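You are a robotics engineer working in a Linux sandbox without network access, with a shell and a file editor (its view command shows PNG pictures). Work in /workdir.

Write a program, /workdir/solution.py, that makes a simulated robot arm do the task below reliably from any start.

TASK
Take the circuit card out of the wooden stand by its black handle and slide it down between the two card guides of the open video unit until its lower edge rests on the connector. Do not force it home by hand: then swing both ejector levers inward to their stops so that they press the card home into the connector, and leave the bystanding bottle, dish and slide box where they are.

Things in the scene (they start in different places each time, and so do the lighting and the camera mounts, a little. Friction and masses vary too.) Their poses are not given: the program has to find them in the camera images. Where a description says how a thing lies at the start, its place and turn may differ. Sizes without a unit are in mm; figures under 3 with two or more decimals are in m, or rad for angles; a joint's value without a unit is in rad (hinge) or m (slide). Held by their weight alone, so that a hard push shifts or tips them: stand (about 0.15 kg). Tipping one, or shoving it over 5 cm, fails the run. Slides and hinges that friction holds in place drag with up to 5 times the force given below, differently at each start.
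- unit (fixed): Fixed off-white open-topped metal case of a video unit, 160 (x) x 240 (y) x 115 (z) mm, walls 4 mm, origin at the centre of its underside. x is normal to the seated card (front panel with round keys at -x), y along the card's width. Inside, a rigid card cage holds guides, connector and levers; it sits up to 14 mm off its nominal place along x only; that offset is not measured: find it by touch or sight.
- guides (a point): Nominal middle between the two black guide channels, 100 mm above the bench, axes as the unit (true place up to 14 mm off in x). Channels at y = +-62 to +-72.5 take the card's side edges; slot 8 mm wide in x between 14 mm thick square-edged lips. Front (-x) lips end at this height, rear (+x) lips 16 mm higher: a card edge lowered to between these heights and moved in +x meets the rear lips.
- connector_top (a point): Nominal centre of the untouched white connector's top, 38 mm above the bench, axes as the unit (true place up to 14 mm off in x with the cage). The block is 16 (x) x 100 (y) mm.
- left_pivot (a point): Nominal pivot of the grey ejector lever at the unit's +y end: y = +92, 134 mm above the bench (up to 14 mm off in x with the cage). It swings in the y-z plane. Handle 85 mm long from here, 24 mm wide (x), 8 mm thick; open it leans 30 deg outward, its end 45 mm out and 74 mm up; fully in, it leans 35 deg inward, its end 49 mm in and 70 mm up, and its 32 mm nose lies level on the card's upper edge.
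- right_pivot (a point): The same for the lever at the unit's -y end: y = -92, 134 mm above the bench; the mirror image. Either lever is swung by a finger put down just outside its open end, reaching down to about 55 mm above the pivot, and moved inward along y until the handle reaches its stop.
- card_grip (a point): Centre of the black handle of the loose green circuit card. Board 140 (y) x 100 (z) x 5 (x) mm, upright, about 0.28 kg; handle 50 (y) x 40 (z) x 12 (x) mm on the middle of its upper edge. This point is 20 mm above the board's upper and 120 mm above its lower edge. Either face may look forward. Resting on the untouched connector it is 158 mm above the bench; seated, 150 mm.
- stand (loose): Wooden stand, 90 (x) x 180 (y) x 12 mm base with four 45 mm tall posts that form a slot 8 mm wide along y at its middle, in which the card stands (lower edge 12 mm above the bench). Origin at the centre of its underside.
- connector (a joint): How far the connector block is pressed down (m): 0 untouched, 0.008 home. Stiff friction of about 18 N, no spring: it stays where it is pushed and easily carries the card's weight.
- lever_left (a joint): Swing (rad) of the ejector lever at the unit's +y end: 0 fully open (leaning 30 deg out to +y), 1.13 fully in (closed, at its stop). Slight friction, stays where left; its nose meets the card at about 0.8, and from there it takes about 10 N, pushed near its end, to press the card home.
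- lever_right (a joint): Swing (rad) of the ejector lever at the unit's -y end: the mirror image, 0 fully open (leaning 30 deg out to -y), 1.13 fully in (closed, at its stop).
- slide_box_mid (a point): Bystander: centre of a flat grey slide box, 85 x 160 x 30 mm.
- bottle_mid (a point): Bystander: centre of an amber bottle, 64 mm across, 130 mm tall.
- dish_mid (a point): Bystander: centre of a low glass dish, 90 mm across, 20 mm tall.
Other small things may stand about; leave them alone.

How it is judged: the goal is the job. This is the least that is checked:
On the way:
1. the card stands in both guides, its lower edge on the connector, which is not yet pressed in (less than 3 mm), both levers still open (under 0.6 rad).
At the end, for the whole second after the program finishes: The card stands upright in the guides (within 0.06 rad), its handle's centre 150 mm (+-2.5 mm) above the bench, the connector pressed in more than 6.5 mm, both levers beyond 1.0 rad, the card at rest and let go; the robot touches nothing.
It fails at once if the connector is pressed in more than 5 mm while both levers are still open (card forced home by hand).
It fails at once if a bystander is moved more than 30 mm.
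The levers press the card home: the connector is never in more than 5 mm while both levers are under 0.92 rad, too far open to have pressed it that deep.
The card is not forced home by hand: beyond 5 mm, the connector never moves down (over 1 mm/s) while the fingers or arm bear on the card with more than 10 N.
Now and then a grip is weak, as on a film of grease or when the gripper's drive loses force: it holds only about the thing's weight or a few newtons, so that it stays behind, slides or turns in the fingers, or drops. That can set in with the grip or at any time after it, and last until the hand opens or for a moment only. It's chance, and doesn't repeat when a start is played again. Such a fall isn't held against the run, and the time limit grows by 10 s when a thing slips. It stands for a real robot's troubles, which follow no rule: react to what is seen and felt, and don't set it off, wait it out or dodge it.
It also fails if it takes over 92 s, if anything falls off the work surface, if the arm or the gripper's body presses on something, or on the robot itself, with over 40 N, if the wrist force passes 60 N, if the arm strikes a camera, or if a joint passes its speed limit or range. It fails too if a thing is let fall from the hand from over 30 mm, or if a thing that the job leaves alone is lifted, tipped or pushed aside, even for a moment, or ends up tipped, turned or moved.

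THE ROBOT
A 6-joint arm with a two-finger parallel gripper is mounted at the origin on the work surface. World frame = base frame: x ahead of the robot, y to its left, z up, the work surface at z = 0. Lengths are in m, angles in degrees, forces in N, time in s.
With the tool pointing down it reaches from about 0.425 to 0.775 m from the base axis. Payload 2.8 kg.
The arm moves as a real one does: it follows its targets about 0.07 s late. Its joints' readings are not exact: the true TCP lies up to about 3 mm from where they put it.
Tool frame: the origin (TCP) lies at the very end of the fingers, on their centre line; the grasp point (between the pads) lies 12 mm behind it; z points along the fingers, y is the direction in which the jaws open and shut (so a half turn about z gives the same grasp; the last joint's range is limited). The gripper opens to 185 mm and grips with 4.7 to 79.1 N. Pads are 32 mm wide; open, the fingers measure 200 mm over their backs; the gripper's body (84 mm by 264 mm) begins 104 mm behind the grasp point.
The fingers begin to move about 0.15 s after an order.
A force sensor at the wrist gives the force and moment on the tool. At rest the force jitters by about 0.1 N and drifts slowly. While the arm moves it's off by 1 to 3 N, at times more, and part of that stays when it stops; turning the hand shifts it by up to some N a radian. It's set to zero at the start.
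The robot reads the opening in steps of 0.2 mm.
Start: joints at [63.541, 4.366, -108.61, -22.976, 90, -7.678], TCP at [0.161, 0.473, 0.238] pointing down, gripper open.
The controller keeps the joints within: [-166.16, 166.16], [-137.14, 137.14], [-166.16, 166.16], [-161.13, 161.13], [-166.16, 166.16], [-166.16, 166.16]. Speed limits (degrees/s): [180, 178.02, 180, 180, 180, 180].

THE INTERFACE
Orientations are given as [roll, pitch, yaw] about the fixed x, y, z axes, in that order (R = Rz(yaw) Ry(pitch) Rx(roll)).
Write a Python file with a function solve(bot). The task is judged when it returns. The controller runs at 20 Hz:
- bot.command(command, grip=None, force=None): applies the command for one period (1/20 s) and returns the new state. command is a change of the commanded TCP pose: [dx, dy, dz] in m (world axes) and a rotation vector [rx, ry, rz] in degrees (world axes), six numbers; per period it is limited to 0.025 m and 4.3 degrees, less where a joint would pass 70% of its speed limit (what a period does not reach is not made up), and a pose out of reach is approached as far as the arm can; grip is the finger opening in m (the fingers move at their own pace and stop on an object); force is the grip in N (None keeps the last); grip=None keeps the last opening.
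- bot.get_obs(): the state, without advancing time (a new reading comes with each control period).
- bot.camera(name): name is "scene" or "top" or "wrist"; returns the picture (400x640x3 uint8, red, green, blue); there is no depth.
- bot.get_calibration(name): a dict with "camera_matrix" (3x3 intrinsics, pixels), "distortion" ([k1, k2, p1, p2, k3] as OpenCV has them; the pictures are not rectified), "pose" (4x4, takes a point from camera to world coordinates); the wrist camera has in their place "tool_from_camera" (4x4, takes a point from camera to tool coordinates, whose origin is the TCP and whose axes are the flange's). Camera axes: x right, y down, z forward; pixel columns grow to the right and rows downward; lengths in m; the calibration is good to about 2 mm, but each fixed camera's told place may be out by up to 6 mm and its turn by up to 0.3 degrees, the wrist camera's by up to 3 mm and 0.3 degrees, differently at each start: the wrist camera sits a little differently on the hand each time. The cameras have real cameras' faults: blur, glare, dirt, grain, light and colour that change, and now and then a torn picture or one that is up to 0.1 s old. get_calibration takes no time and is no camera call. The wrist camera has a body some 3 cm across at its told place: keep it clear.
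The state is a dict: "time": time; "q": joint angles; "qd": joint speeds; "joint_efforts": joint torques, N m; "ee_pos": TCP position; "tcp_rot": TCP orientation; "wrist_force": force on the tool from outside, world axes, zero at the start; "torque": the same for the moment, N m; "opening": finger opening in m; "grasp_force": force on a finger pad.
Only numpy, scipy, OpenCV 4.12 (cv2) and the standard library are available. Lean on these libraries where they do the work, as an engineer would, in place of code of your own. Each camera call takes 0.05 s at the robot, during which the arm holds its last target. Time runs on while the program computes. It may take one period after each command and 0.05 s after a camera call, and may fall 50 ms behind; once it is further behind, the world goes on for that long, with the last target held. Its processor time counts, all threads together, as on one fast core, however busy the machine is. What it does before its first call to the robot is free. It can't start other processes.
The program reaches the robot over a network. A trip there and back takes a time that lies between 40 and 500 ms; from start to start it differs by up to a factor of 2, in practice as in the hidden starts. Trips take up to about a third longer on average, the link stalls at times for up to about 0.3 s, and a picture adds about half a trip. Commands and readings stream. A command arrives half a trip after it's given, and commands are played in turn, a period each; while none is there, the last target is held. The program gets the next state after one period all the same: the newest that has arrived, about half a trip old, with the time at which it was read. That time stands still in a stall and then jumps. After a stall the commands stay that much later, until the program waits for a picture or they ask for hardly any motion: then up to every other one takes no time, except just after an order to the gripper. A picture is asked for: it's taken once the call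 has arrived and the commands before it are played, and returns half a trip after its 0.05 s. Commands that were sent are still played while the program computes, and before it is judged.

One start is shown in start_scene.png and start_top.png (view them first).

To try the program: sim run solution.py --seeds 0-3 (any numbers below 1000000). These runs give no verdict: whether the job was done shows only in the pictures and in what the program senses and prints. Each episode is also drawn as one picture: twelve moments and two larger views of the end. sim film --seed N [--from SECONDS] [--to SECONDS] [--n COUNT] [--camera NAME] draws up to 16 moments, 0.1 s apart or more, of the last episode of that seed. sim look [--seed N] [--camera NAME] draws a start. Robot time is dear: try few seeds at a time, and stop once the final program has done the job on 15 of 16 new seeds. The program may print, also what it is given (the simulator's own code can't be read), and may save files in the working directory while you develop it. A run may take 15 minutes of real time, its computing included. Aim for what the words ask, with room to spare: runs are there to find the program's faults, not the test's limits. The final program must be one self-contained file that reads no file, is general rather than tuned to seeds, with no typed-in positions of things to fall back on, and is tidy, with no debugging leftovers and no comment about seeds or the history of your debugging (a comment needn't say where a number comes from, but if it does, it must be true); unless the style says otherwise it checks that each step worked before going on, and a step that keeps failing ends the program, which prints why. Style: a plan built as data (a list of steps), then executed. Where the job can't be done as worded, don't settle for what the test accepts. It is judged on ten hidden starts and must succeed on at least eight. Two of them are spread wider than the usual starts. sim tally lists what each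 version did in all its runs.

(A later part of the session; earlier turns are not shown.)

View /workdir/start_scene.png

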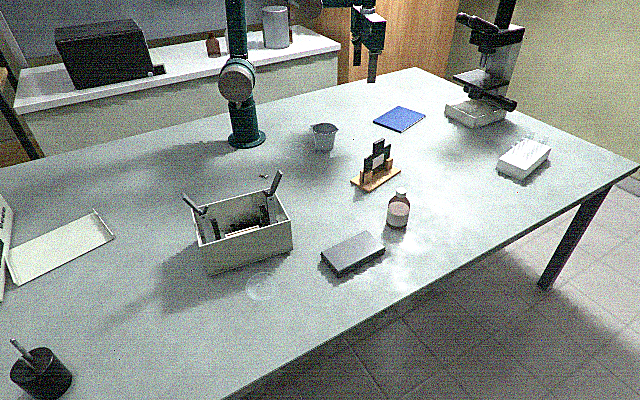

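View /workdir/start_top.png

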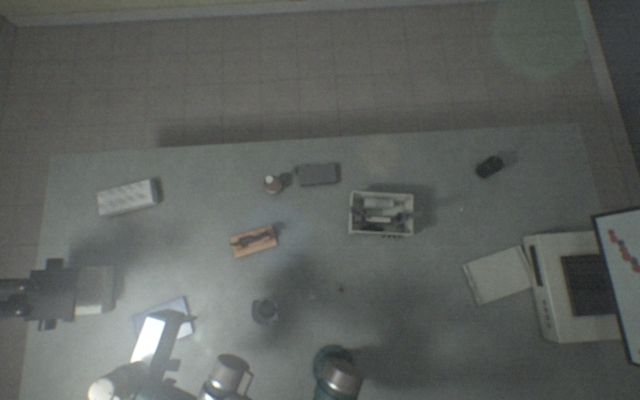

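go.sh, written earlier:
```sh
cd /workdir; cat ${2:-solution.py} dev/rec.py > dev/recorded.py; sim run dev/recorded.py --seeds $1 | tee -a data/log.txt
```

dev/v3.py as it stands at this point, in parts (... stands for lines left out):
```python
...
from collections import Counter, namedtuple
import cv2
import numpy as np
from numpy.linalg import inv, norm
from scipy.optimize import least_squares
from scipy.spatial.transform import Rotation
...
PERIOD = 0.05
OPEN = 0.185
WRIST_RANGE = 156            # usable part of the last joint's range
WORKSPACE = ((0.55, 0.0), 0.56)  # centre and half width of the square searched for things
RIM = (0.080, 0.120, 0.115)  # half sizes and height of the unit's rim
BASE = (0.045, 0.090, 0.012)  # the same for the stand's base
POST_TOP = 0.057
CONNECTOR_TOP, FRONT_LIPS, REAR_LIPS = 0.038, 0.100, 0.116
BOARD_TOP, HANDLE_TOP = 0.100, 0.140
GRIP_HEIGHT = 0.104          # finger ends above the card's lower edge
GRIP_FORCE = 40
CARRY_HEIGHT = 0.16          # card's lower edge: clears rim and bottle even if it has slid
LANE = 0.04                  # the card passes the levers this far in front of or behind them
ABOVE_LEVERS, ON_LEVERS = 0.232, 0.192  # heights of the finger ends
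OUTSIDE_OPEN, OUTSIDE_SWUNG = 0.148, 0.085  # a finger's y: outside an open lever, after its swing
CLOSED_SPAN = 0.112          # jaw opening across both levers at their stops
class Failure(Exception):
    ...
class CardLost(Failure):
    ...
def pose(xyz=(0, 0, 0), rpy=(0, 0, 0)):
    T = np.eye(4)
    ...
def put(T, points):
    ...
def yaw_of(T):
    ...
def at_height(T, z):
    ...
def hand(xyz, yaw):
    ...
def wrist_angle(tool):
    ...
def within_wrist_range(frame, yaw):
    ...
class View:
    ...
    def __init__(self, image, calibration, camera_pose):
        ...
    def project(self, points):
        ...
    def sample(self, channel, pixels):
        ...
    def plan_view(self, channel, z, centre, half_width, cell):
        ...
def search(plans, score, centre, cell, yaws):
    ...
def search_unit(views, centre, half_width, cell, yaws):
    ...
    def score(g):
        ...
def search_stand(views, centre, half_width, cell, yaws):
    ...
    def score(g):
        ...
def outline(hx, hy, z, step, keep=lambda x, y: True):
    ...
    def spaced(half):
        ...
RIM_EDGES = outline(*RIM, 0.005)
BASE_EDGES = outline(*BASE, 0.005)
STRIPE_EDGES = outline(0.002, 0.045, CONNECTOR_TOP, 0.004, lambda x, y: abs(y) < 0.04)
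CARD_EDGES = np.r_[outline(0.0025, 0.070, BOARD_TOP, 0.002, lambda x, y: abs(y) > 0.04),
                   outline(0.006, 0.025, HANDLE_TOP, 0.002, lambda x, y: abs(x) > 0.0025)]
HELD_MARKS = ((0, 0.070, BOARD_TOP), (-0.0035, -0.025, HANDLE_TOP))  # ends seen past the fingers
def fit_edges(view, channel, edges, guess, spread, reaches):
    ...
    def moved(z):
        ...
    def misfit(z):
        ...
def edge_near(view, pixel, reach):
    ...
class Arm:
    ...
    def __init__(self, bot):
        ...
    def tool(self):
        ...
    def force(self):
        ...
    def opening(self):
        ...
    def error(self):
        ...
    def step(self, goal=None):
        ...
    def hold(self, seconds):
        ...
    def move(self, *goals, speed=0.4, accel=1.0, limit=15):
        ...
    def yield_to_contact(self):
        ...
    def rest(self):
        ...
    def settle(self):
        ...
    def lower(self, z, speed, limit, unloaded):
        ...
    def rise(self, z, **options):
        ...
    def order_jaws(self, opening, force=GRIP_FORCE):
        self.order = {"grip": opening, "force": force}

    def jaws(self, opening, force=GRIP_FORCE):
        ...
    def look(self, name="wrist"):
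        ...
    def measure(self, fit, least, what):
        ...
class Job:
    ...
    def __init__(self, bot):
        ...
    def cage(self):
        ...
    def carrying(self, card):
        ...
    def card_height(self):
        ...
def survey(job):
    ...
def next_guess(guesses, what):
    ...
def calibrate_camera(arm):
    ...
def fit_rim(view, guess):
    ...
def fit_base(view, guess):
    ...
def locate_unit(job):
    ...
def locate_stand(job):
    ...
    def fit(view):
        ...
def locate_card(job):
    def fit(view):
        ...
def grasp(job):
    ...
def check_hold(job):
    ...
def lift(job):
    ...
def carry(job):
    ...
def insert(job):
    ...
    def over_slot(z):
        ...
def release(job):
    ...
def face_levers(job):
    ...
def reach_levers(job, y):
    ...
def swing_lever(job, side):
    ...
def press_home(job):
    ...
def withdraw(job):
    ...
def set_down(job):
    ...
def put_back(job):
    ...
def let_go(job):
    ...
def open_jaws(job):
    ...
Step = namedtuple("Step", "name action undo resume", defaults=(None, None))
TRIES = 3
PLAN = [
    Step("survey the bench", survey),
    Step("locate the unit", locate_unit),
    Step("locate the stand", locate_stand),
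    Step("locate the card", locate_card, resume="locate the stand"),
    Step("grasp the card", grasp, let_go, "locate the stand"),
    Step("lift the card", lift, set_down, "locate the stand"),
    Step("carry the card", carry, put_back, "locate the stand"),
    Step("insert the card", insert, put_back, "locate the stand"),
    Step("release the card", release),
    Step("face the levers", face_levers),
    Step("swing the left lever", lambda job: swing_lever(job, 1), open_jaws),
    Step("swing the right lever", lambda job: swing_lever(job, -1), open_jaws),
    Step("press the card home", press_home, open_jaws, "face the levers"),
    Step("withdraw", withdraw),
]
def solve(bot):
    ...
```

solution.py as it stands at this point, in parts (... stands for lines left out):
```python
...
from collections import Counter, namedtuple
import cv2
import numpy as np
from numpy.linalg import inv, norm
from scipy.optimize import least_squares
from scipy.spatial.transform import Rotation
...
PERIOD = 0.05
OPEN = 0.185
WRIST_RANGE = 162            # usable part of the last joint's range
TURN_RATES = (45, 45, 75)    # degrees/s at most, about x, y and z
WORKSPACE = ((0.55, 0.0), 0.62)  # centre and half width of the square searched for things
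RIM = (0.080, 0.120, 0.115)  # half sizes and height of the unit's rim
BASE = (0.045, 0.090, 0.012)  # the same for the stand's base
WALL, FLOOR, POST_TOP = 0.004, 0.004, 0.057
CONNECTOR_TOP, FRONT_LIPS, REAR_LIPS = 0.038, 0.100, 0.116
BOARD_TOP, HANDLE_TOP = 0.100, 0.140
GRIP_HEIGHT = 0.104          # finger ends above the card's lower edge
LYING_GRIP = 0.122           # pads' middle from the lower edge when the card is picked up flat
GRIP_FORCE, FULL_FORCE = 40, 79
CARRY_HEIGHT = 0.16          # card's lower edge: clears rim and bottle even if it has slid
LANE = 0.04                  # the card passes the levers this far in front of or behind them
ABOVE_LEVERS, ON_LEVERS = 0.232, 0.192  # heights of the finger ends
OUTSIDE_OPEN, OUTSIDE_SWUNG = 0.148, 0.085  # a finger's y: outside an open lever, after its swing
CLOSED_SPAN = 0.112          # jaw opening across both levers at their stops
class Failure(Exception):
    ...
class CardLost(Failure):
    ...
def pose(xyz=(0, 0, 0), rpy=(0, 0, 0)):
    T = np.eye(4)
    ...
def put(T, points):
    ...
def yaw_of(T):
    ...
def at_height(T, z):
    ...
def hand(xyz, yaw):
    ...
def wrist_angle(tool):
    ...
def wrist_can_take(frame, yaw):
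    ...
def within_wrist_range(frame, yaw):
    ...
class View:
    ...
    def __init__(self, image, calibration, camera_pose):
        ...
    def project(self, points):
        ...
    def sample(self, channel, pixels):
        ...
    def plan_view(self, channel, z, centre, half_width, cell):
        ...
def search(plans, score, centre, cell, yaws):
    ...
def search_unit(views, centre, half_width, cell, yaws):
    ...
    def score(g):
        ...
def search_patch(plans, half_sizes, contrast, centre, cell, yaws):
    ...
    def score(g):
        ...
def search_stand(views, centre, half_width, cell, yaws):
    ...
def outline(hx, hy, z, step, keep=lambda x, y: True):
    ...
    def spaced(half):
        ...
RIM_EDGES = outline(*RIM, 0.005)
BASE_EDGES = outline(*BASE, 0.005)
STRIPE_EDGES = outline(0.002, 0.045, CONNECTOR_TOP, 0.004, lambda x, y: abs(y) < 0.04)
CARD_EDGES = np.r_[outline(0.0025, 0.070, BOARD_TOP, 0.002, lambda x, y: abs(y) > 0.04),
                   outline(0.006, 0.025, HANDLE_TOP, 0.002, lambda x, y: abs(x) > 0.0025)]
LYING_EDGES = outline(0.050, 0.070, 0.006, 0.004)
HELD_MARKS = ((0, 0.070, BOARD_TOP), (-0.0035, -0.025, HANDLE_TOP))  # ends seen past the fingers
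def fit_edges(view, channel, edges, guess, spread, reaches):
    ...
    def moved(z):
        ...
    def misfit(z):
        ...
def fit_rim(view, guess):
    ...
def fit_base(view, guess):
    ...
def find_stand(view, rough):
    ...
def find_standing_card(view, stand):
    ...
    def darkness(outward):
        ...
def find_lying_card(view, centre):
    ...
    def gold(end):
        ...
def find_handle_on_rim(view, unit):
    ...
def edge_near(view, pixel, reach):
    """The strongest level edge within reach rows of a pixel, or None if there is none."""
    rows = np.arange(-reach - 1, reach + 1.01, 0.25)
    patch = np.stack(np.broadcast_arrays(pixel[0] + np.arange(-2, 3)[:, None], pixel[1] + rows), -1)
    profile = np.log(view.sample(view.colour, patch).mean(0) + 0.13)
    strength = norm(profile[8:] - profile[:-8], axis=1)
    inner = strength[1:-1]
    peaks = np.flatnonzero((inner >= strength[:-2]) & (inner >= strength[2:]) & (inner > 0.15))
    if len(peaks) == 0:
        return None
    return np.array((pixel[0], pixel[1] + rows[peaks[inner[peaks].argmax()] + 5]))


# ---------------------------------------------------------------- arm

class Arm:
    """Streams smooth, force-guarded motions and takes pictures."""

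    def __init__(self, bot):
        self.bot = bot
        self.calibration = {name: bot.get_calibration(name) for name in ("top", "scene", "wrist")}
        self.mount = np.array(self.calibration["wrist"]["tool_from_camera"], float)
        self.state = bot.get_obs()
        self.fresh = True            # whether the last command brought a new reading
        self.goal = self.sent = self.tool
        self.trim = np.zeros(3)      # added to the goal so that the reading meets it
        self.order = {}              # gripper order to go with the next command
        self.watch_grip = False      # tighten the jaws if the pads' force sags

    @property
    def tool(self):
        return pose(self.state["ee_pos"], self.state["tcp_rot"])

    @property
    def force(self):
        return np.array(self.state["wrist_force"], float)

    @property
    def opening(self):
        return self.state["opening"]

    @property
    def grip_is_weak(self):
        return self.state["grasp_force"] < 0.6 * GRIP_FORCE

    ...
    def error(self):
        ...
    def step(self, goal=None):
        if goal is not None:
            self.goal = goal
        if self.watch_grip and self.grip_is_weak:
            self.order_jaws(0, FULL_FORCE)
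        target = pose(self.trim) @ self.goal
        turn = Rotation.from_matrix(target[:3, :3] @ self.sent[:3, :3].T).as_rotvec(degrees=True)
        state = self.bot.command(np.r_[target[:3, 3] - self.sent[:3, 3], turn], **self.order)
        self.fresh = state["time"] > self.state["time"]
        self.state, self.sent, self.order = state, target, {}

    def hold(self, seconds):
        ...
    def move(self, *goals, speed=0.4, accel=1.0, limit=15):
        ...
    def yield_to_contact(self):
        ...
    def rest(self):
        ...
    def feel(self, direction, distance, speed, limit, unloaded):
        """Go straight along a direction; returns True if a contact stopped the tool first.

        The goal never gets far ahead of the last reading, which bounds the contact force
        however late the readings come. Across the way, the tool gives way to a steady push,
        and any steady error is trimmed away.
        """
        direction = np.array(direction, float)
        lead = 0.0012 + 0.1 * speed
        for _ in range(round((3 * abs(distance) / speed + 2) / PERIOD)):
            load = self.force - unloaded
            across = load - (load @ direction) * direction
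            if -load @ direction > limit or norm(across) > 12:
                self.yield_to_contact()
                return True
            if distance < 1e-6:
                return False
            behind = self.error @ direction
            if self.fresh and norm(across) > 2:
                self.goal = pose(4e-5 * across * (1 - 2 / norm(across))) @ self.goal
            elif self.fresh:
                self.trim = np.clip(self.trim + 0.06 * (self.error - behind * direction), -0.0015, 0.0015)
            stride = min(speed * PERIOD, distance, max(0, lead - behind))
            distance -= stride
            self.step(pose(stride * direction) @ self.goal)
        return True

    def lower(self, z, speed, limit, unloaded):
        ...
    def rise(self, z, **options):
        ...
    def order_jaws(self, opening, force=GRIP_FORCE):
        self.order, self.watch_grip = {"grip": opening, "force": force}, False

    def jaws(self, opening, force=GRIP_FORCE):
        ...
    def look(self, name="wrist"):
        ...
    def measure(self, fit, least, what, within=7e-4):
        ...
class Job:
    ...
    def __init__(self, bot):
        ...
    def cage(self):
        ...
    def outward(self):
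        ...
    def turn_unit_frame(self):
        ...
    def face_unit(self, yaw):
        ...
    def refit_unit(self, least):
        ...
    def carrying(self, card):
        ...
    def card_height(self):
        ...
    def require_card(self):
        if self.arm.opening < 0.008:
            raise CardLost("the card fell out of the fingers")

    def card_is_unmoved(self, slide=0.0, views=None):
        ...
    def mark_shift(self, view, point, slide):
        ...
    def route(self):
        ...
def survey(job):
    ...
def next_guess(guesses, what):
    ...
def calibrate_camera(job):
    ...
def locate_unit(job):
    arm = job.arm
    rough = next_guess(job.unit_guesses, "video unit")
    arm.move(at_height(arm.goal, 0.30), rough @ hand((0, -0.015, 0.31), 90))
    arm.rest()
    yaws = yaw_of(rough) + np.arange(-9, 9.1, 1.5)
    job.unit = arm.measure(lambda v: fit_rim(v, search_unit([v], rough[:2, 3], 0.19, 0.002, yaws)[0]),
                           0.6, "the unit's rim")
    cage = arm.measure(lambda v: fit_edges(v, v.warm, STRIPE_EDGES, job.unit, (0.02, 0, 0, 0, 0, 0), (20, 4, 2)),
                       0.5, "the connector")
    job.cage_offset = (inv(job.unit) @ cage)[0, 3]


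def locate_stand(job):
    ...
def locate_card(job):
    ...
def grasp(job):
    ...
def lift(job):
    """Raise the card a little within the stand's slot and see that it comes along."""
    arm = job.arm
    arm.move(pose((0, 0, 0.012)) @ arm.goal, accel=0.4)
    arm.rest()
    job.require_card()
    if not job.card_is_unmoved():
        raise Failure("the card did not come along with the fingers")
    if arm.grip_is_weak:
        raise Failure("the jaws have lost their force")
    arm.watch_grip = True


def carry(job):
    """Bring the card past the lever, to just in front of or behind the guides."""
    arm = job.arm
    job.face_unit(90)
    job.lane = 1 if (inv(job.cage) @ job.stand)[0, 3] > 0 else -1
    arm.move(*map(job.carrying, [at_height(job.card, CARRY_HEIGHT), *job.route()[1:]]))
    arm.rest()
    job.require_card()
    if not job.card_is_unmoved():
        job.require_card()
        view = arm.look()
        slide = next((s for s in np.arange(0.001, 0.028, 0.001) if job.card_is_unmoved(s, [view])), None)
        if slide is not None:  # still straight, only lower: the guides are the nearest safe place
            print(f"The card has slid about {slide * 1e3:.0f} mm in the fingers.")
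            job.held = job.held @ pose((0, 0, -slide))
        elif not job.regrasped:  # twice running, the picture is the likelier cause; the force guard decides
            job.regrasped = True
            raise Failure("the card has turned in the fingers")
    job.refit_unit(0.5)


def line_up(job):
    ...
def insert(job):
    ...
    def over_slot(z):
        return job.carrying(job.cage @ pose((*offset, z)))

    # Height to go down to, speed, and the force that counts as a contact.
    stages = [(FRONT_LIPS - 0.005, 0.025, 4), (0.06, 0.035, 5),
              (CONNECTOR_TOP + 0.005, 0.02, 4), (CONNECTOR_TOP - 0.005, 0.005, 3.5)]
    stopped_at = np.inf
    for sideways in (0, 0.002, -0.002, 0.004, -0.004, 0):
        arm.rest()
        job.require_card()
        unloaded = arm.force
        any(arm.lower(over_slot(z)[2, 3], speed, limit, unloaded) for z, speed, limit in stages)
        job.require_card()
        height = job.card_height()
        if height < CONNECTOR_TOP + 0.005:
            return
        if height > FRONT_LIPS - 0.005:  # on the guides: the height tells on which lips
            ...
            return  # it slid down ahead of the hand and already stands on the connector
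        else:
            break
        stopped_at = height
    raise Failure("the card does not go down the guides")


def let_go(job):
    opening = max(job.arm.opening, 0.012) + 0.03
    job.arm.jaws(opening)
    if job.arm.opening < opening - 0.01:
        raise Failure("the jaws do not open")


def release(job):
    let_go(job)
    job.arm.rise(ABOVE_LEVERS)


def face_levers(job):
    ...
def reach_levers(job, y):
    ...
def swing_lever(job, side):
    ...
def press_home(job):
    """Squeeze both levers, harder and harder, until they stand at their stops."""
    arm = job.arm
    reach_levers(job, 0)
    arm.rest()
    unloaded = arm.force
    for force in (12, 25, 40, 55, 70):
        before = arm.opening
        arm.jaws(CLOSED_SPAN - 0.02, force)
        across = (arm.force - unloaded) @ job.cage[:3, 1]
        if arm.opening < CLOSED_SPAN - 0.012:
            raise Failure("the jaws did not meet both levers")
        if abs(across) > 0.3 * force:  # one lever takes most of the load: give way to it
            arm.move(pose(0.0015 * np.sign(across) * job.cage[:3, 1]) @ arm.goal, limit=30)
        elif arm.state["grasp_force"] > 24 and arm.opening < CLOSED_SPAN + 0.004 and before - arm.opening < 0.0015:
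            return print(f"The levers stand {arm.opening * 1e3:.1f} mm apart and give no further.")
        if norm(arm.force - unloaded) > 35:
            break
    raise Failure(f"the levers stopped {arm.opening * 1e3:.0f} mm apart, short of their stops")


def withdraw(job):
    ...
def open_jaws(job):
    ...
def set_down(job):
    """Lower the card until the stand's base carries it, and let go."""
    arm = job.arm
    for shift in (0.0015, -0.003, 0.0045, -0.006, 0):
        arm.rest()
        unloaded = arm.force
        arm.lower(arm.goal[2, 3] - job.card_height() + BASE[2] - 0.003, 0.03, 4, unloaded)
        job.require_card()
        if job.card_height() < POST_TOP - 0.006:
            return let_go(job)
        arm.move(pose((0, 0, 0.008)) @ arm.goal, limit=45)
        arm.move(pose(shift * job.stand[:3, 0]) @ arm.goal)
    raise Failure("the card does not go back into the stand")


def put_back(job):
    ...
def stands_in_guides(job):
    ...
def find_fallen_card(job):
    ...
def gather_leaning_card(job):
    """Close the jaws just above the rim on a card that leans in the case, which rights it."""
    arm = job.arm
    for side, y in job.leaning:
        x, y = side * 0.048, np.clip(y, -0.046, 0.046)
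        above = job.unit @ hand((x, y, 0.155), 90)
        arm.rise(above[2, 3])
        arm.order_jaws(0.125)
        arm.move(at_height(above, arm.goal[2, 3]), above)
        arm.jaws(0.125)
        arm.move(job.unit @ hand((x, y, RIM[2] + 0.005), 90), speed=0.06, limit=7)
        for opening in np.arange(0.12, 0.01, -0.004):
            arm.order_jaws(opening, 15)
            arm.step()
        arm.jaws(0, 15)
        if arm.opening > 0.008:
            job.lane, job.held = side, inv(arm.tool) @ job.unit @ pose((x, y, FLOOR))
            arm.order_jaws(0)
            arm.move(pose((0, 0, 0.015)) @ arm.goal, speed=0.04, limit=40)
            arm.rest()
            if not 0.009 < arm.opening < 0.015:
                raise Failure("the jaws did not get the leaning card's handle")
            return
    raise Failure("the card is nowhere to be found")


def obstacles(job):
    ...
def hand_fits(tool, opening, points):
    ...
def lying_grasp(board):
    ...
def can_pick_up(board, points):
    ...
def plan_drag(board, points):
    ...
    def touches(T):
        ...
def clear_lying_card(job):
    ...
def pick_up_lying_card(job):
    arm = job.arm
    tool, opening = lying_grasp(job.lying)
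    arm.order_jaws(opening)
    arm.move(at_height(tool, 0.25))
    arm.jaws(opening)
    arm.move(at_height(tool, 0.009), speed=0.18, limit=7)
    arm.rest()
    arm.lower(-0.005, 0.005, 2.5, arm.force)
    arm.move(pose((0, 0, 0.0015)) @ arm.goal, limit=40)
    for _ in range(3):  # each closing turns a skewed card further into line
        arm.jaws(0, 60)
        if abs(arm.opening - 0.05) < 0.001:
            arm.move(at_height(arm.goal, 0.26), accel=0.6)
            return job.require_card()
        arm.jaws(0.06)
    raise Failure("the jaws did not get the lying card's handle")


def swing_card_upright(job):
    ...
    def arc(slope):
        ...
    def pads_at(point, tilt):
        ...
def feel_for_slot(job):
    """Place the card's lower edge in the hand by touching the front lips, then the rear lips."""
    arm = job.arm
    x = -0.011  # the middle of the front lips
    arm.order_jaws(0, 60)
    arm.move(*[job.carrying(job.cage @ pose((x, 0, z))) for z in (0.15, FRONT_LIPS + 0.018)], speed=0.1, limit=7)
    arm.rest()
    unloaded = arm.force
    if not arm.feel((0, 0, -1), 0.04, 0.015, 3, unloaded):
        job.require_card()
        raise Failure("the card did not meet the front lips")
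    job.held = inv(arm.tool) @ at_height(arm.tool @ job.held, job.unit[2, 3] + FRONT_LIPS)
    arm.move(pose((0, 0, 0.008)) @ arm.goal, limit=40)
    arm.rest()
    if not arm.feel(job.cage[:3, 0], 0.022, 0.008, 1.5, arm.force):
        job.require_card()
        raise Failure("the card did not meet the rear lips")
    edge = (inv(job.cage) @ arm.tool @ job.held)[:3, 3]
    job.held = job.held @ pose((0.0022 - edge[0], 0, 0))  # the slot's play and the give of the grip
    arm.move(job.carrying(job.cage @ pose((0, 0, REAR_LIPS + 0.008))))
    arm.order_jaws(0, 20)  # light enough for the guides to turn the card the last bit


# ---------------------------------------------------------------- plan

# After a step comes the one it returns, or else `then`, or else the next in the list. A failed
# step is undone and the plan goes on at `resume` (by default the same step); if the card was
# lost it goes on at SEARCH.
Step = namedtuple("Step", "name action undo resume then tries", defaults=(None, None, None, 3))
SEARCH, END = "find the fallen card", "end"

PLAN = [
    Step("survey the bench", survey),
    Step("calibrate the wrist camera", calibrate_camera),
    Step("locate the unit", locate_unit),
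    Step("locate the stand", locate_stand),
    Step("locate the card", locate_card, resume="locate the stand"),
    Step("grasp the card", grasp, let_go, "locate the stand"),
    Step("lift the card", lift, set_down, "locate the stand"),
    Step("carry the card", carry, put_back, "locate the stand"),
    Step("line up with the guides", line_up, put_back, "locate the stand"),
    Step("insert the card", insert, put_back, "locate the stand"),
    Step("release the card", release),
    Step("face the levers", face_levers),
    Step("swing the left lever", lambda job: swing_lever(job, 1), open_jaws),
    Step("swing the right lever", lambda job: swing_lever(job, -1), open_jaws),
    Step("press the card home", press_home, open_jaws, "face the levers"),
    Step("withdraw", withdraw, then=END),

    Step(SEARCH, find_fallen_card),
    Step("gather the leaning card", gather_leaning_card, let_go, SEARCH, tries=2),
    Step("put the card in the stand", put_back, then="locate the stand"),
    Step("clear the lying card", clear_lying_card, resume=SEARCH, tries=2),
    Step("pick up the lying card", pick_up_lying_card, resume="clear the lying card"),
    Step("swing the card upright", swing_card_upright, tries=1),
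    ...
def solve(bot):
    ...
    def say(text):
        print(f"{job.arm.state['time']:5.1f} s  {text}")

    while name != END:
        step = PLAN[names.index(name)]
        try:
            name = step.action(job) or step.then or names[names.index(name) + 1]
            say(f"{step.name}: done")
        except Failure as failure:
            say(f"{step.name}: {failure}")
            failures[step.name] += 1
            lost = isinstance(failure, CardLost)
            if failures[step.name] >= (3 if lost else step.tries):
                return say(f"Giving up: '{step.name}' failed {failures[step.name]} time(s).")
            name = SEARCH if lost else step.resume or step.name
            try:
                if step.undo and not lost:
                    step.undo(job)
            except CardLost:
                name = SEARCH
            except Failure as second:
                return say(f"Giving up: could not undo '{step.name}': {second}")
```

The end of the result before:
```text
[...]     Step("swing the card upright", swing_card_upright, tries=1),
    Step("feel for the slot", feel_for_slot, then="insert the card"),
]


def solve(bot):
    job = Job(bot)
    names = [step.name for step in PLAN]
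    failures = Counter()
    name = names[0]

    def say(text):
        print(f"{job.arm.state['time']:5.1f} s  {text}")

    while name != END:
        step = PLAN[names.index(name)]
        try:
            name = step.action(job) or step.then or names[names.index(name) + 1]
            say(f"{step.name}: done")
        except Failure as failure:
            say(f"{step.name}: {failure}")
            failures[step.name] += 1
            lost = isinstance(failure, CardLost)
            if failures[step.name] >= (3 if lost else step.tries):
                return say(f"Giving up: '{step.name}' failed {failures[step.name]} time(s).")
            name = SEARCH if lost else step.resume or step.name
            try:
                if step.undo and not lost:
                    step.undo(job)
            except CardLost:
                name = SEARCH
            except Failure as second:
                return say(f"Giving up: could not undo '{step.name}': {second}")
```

```bash
cd /workdir; python3 - <<'E'
s=open('solution.py').read()
def rep(a,b):
    global s
    assert s.count(a)==1,a
    s=s.replace(a,b)
rep("        self.watch_grip = False      # tighten the jaws if the pads' force sags\n","        self.holding = False         # the jaws are meant to be carrying the card\n        self.tightened = False\n")
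rep('''        if self.watch_grip and self.grip_is_weak:
            self.order_jaws(0, FULL_FORCE)
''','''        if self.holding and self.grip_is_weak and not self.tightened:
            self.order, self.tightened = {"grip": 0, "force": FULL_FORCE}, True
''')
rep('''        self.order, self.watch_grip = {"grip": opening, "force": force}, False''','''        self.order = {"grip": opening, "force": force}
        self.holding = self.tightened = False''')
rep("    arm.watch_grip = True","    arm.holding = True")
rep('''    @property
    def grip_is_weak(self):''','''    @property
    def is_empty(self):
        return self.opening < 0.008

    @property
    def grip_is_weak(self):''')
rep("if -load @ direction > limit or norm(across) > 12:","if -load @ direction > limit or norm(across) > 12 or (self.holding and self.is_empty):")
rep("        if self.arm.opening < 0.008:\n            raise CardLost","        if self.arm.is_empty:\n            raise CardLost")
rep("        if arm.opening > 0.008:\n","        if not arm.is_empty:\n")
rep('''        any(arm.lower(over_slot(z)[2, 3], speed, limit, unloaded) for z, speed, limit in stages)
''','''        for z, speed, limit in stages:
            if arm.lower(over_slot(z)[2, 3], speed, limit, unloaded):
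                break
''')
rep('''            return print(f"The levers stand {arm.opening * 1e3:.1f} mm apart and give no further.")
''','''            print(f"The levers stand {arm.opening * 1e3:.1f} mm apart and give no further.")
            return
''')
rep('''        if height < CONNECTOR_TOP + 0.005:
            return
''','''        print(f"The card's lower edge stopped {height * 1e3:.1f} mm above the bench.")
        if height < CONNECTOR_TOP + 0.005:
            return
''')
rep('''    arm.move(at_height(arm.goal, 0.30), rough @ hand((0, -0.015, 0.31), 90))
''','''    raised, above = at_height(arm.goal, 0.30), rough @ hand((0, -0.015, 0.31), 90)
    halfway = (raised[:2, 3] + above[:2, 3]) / 2
    if norm(halfway) < 0.40:  # swing wide of the robot's own base
        arm.move(raised, hand((*halfway * 0.45 / norm(halfway), 0.31), yaw_of(raised)), above)
    else:
        arm.move(raised, above)
''')
rep('''            return job.require_card()
''','''            job.require_card()
            return
''')
rep('''            return let_go(job)
''','''            let_go(job)
            return
''')
rep('''                return say(f"Giving up: '{step.name}' failed {failures[step.name]} time(s).")
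''','''                say(f"Giving up: '{step.name}' failed {failures[step.name]} time(s).")
                return
''')
rep('''                return say(f"Giving up: could not undo '{step.name}': {second}")''','''                say(f"Giving up: could not undo '{step.name}': {second}")
                return''')
open('solution.py','w').write(s)
E
cat > dev/fault.py <<'E'
import os
def _wrap(name, f):
    k = [s.name for s in PLAN].index(name); a = PLAN[k].action; PLAN[k] = PLAN[k]._replace(action=lambda job: f(job, a))
def _verify(job, a):
    a(job); arm = job.arm; arm.jaws(0); z = []
    for p, top in (((0, 0), .176), ((.078 - job.cage_offset, 0), .120)):
        arm.move(job.cage @ hand((*p, .225), 0), job.cage @ hand((*p, top), 0), speed=.15); arm.rest()
        arm.lower(.1, .004, 2, arm.force); z.append(arm.tool[2, 3]); arm.rise(.225)
    print('VERIFY handle centre mm', (z[0] - z[1] + .115 - .02) * 1e3)
_wrap('withdraw', _verify)
if MODE == 'flip':
    WRIST_RANGE = 130
    def f(job, a):
        a(job); print('q', job.arm.state['q'])
    _wrap('carry the card', f); _wrap('lift the card', f)
    def g(job, a):
        job.cage_offset += .0028; a(job)
    _wrap('line up with the guides', g)
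if MODE == 'slide':
    def f(job, a):
        a(job); arm = job.arm; g = arm.goal
        arm.move(pose((0, 0, -.0118)) @ g); arm.rest(); arm.jaws(.018); arm.move(pose((0, 0, .004)) @ g); arm.rest(); arm.jaws(0); arm.holding = True
    _wrap('lift the card', f)
if MODE == 'turn':
    def f(job, a):
        a(job); arm = job.arm; g = arm.goal
        if job.regrasped: return
        arm.move(pose((0, 0, -.0118)) @ g); arm.rest(); arm.jaws(.018); arm.move(pose((0, 0, -.006)) @ g @ pose(rpy=(0, 6, 0))); arm.rest(); arm.jaws(0); arm.move(pose((0, 0, .012)) @ g); arm.holding = True
    _wrap('lift the card', f)
if MODE == 'guides':
    def f(job, a):
        arm = job.arm; step = arm.step; n = [0]
        def s(goal=None):
            if n[0] or job.card_height() < .085: n[0] += 1
            if n[0] == 1: arm.order = dict(grip=.0135, force=40)
            if n[0] == 7: arm.order = dict(grip=0, force=40)
            step(goal)
        arm.step = s; arm.tightened = True; a(job)
    _wrap('insert the card', f)
E
f(){ (cat solution.py; echo "MODE='$2'"; cat dev/fault.py) > dev/v.py; bash dev/go.sh $1 dev/v.py | grep -v 'drawn\|^1 run'; }; f 1 flip; f 2 slide; f 3 turn; f 4 guides
```

```text
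seed 1: ran (54.98 s, 0.26 s of it while the program computed)
  peaks (forces smoothed over 0.04 s; joint_speed as a share of its limit): {'wrist_N': 10.31, 'joint_speed': 0.41}
  printed:
      0.2 s  survey the bench: done
      0.7 s  calibrate the wrist camera: done
      5.9 s  locate the unit: done
     10.4 s  locate the stand: done
     10.6 s  locate the card: done
     14.0 s  grasp the card: done
    q [ 17.286  31.328 -95.494 -36.853  90.109 -86.726]
     14.8 s  lift the card: done
    q [-32.757  16.962 -87.348 -14.496  89.859  42.356]
     20.5 s  carry the card: done
     21.4 s  line up with the guides: done
    The card's lower edge stopped 39.2 mm above the bench.
     27.6 s  insert the card: done
     28.8 s  release the card: done
     31.4 s  face the levers: done
     34.5 s  swing the left lever: done
     38.3 s  swing the right lever: done
    The levers stand 110.3 mm apart and give no further.
     43.6 s  press the card home: done
    VERIFY handle centre mm 150.10236990139805
     53.6 s  withdraw: done
    data/r_cee2.pkl
seed 2: ran (51.7 s, 0.32 s of it while the program computed)
  peaks (forces smoothed over 0.04 s; joint_speed as a share of its limit): {'wrist_N': 13.22, 'joint_speed': 0.41}
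  printed:
      0.2 s  survey the bench: done
      0.7 s  calibrate the wrist camera: done
      3.5 s  locate the unit: done
      5.6 s  locate the stand: done
      5.8 s  locate the card: done
      9.1 s  grasp the card: done
     11.9 s  lift the card: done
    The card has slid about 10 mm in the fingers.
     15.0 s  carry the card: done
     15.9 s  line up with the guides: done
    The card's lower edge stopped 45.7 mm above the bench.
    The card's lower edge stopped 45.7 mm above the bench.
     24.1 s  insert the card: done
     25.1 s  release the card: done
     27.9 s  face the levers: done
     31.1 s  swing the left lever: done
     34.9 s  swing the right lever: done
    The levers stand 110.5 mm apart and give no further.
     40.2 s  press the card home: done
    VERIFY handle centre mm 150.1048870488869
     50.4 s  withdraw: done
    data/r_5d3b.pkl
seed 3: ran (58.53 s, 0.21 s of it while the program computed)
  peaks (forces smoothed over 0.04 s; joint_speed as a share of its limit): {'wrist_N': 10.44, 'joint_speed': 0.42}
  printed:
      0.2 s  survey the bench: done
      0.6 s  calibrate the wrist camera: done
      4.5 s  locate the unit: done
      6.6 s  locate the stand: done
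      6.8 s  locate the card: done
     10.2 s  grasp the card: done
     13.3 s  lift the card: done
    The card has slid about 8 mm in the fingers.
     16.3 s  carry the card: done
     17.1 s  line up with the guides: the hand ran into something
     27.1 s  locate the stand: done
     27.3 s  locate the card: done
     30.3 s  grasp the card: done
     33.4 s  lift the card: done
    The card has slid about 8 mm in the fingers.
     36.4 s  carry the card: done
     37.1 s  line up with the guides: the hand ran into something
     47.1 s  locate the stand: done
     47.4 s  locate the card: done
     50.3 s  grasp the card: done
     53.5 s  lift the card: done
    The card has slid about 9 mm in the fingers.
     56.5 s  carry the card: done
     57.2 s  line up with the guides: the hand ran into something
     57.2 s  Giving up: 'line up with the guides' failed 3 time(s).
    data/r_eeed.pkl
seed 4: ran (48.93 s, 0.28 s of it while the program computed)
  peaks (forces smoothed over 0.04 s; joint_speed as a share of its limit): {'wrist_N': 14.91, 'joint_speed': 0.41}
  printed:
      0.2 s  survey the bench: done
      0.7 s  calibrate the wrist camera: done
      3.5 s  locate the unit: done
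      6.1 s  locate the stand: done
      6.3 s  locate the card: done
      9.7 s  grasp the card: done
     10.4 s  lift the card: done
     13.4 s  carry the card: done
     14.3 s  line up with the guides: done
    The card's lower edge stopped 71.2 mm above the bench.
    The card's lower edge stopped 71.1 mm above the bench.
     21.6 s  insert the card: done
     22.6 s  release the card: done
     25.1 s  face the levers: done
     28.2 s  swing the left lever: done
     32.0 s  swing the right lever: done
    The levers stand 110.9 mm apart and give no further.
     37.4 s  press the card home: done
    VERIFY handle centre mm 150.08216631741317
     47.6 s  withdraw: done
    data/r_27cb.pkl
```

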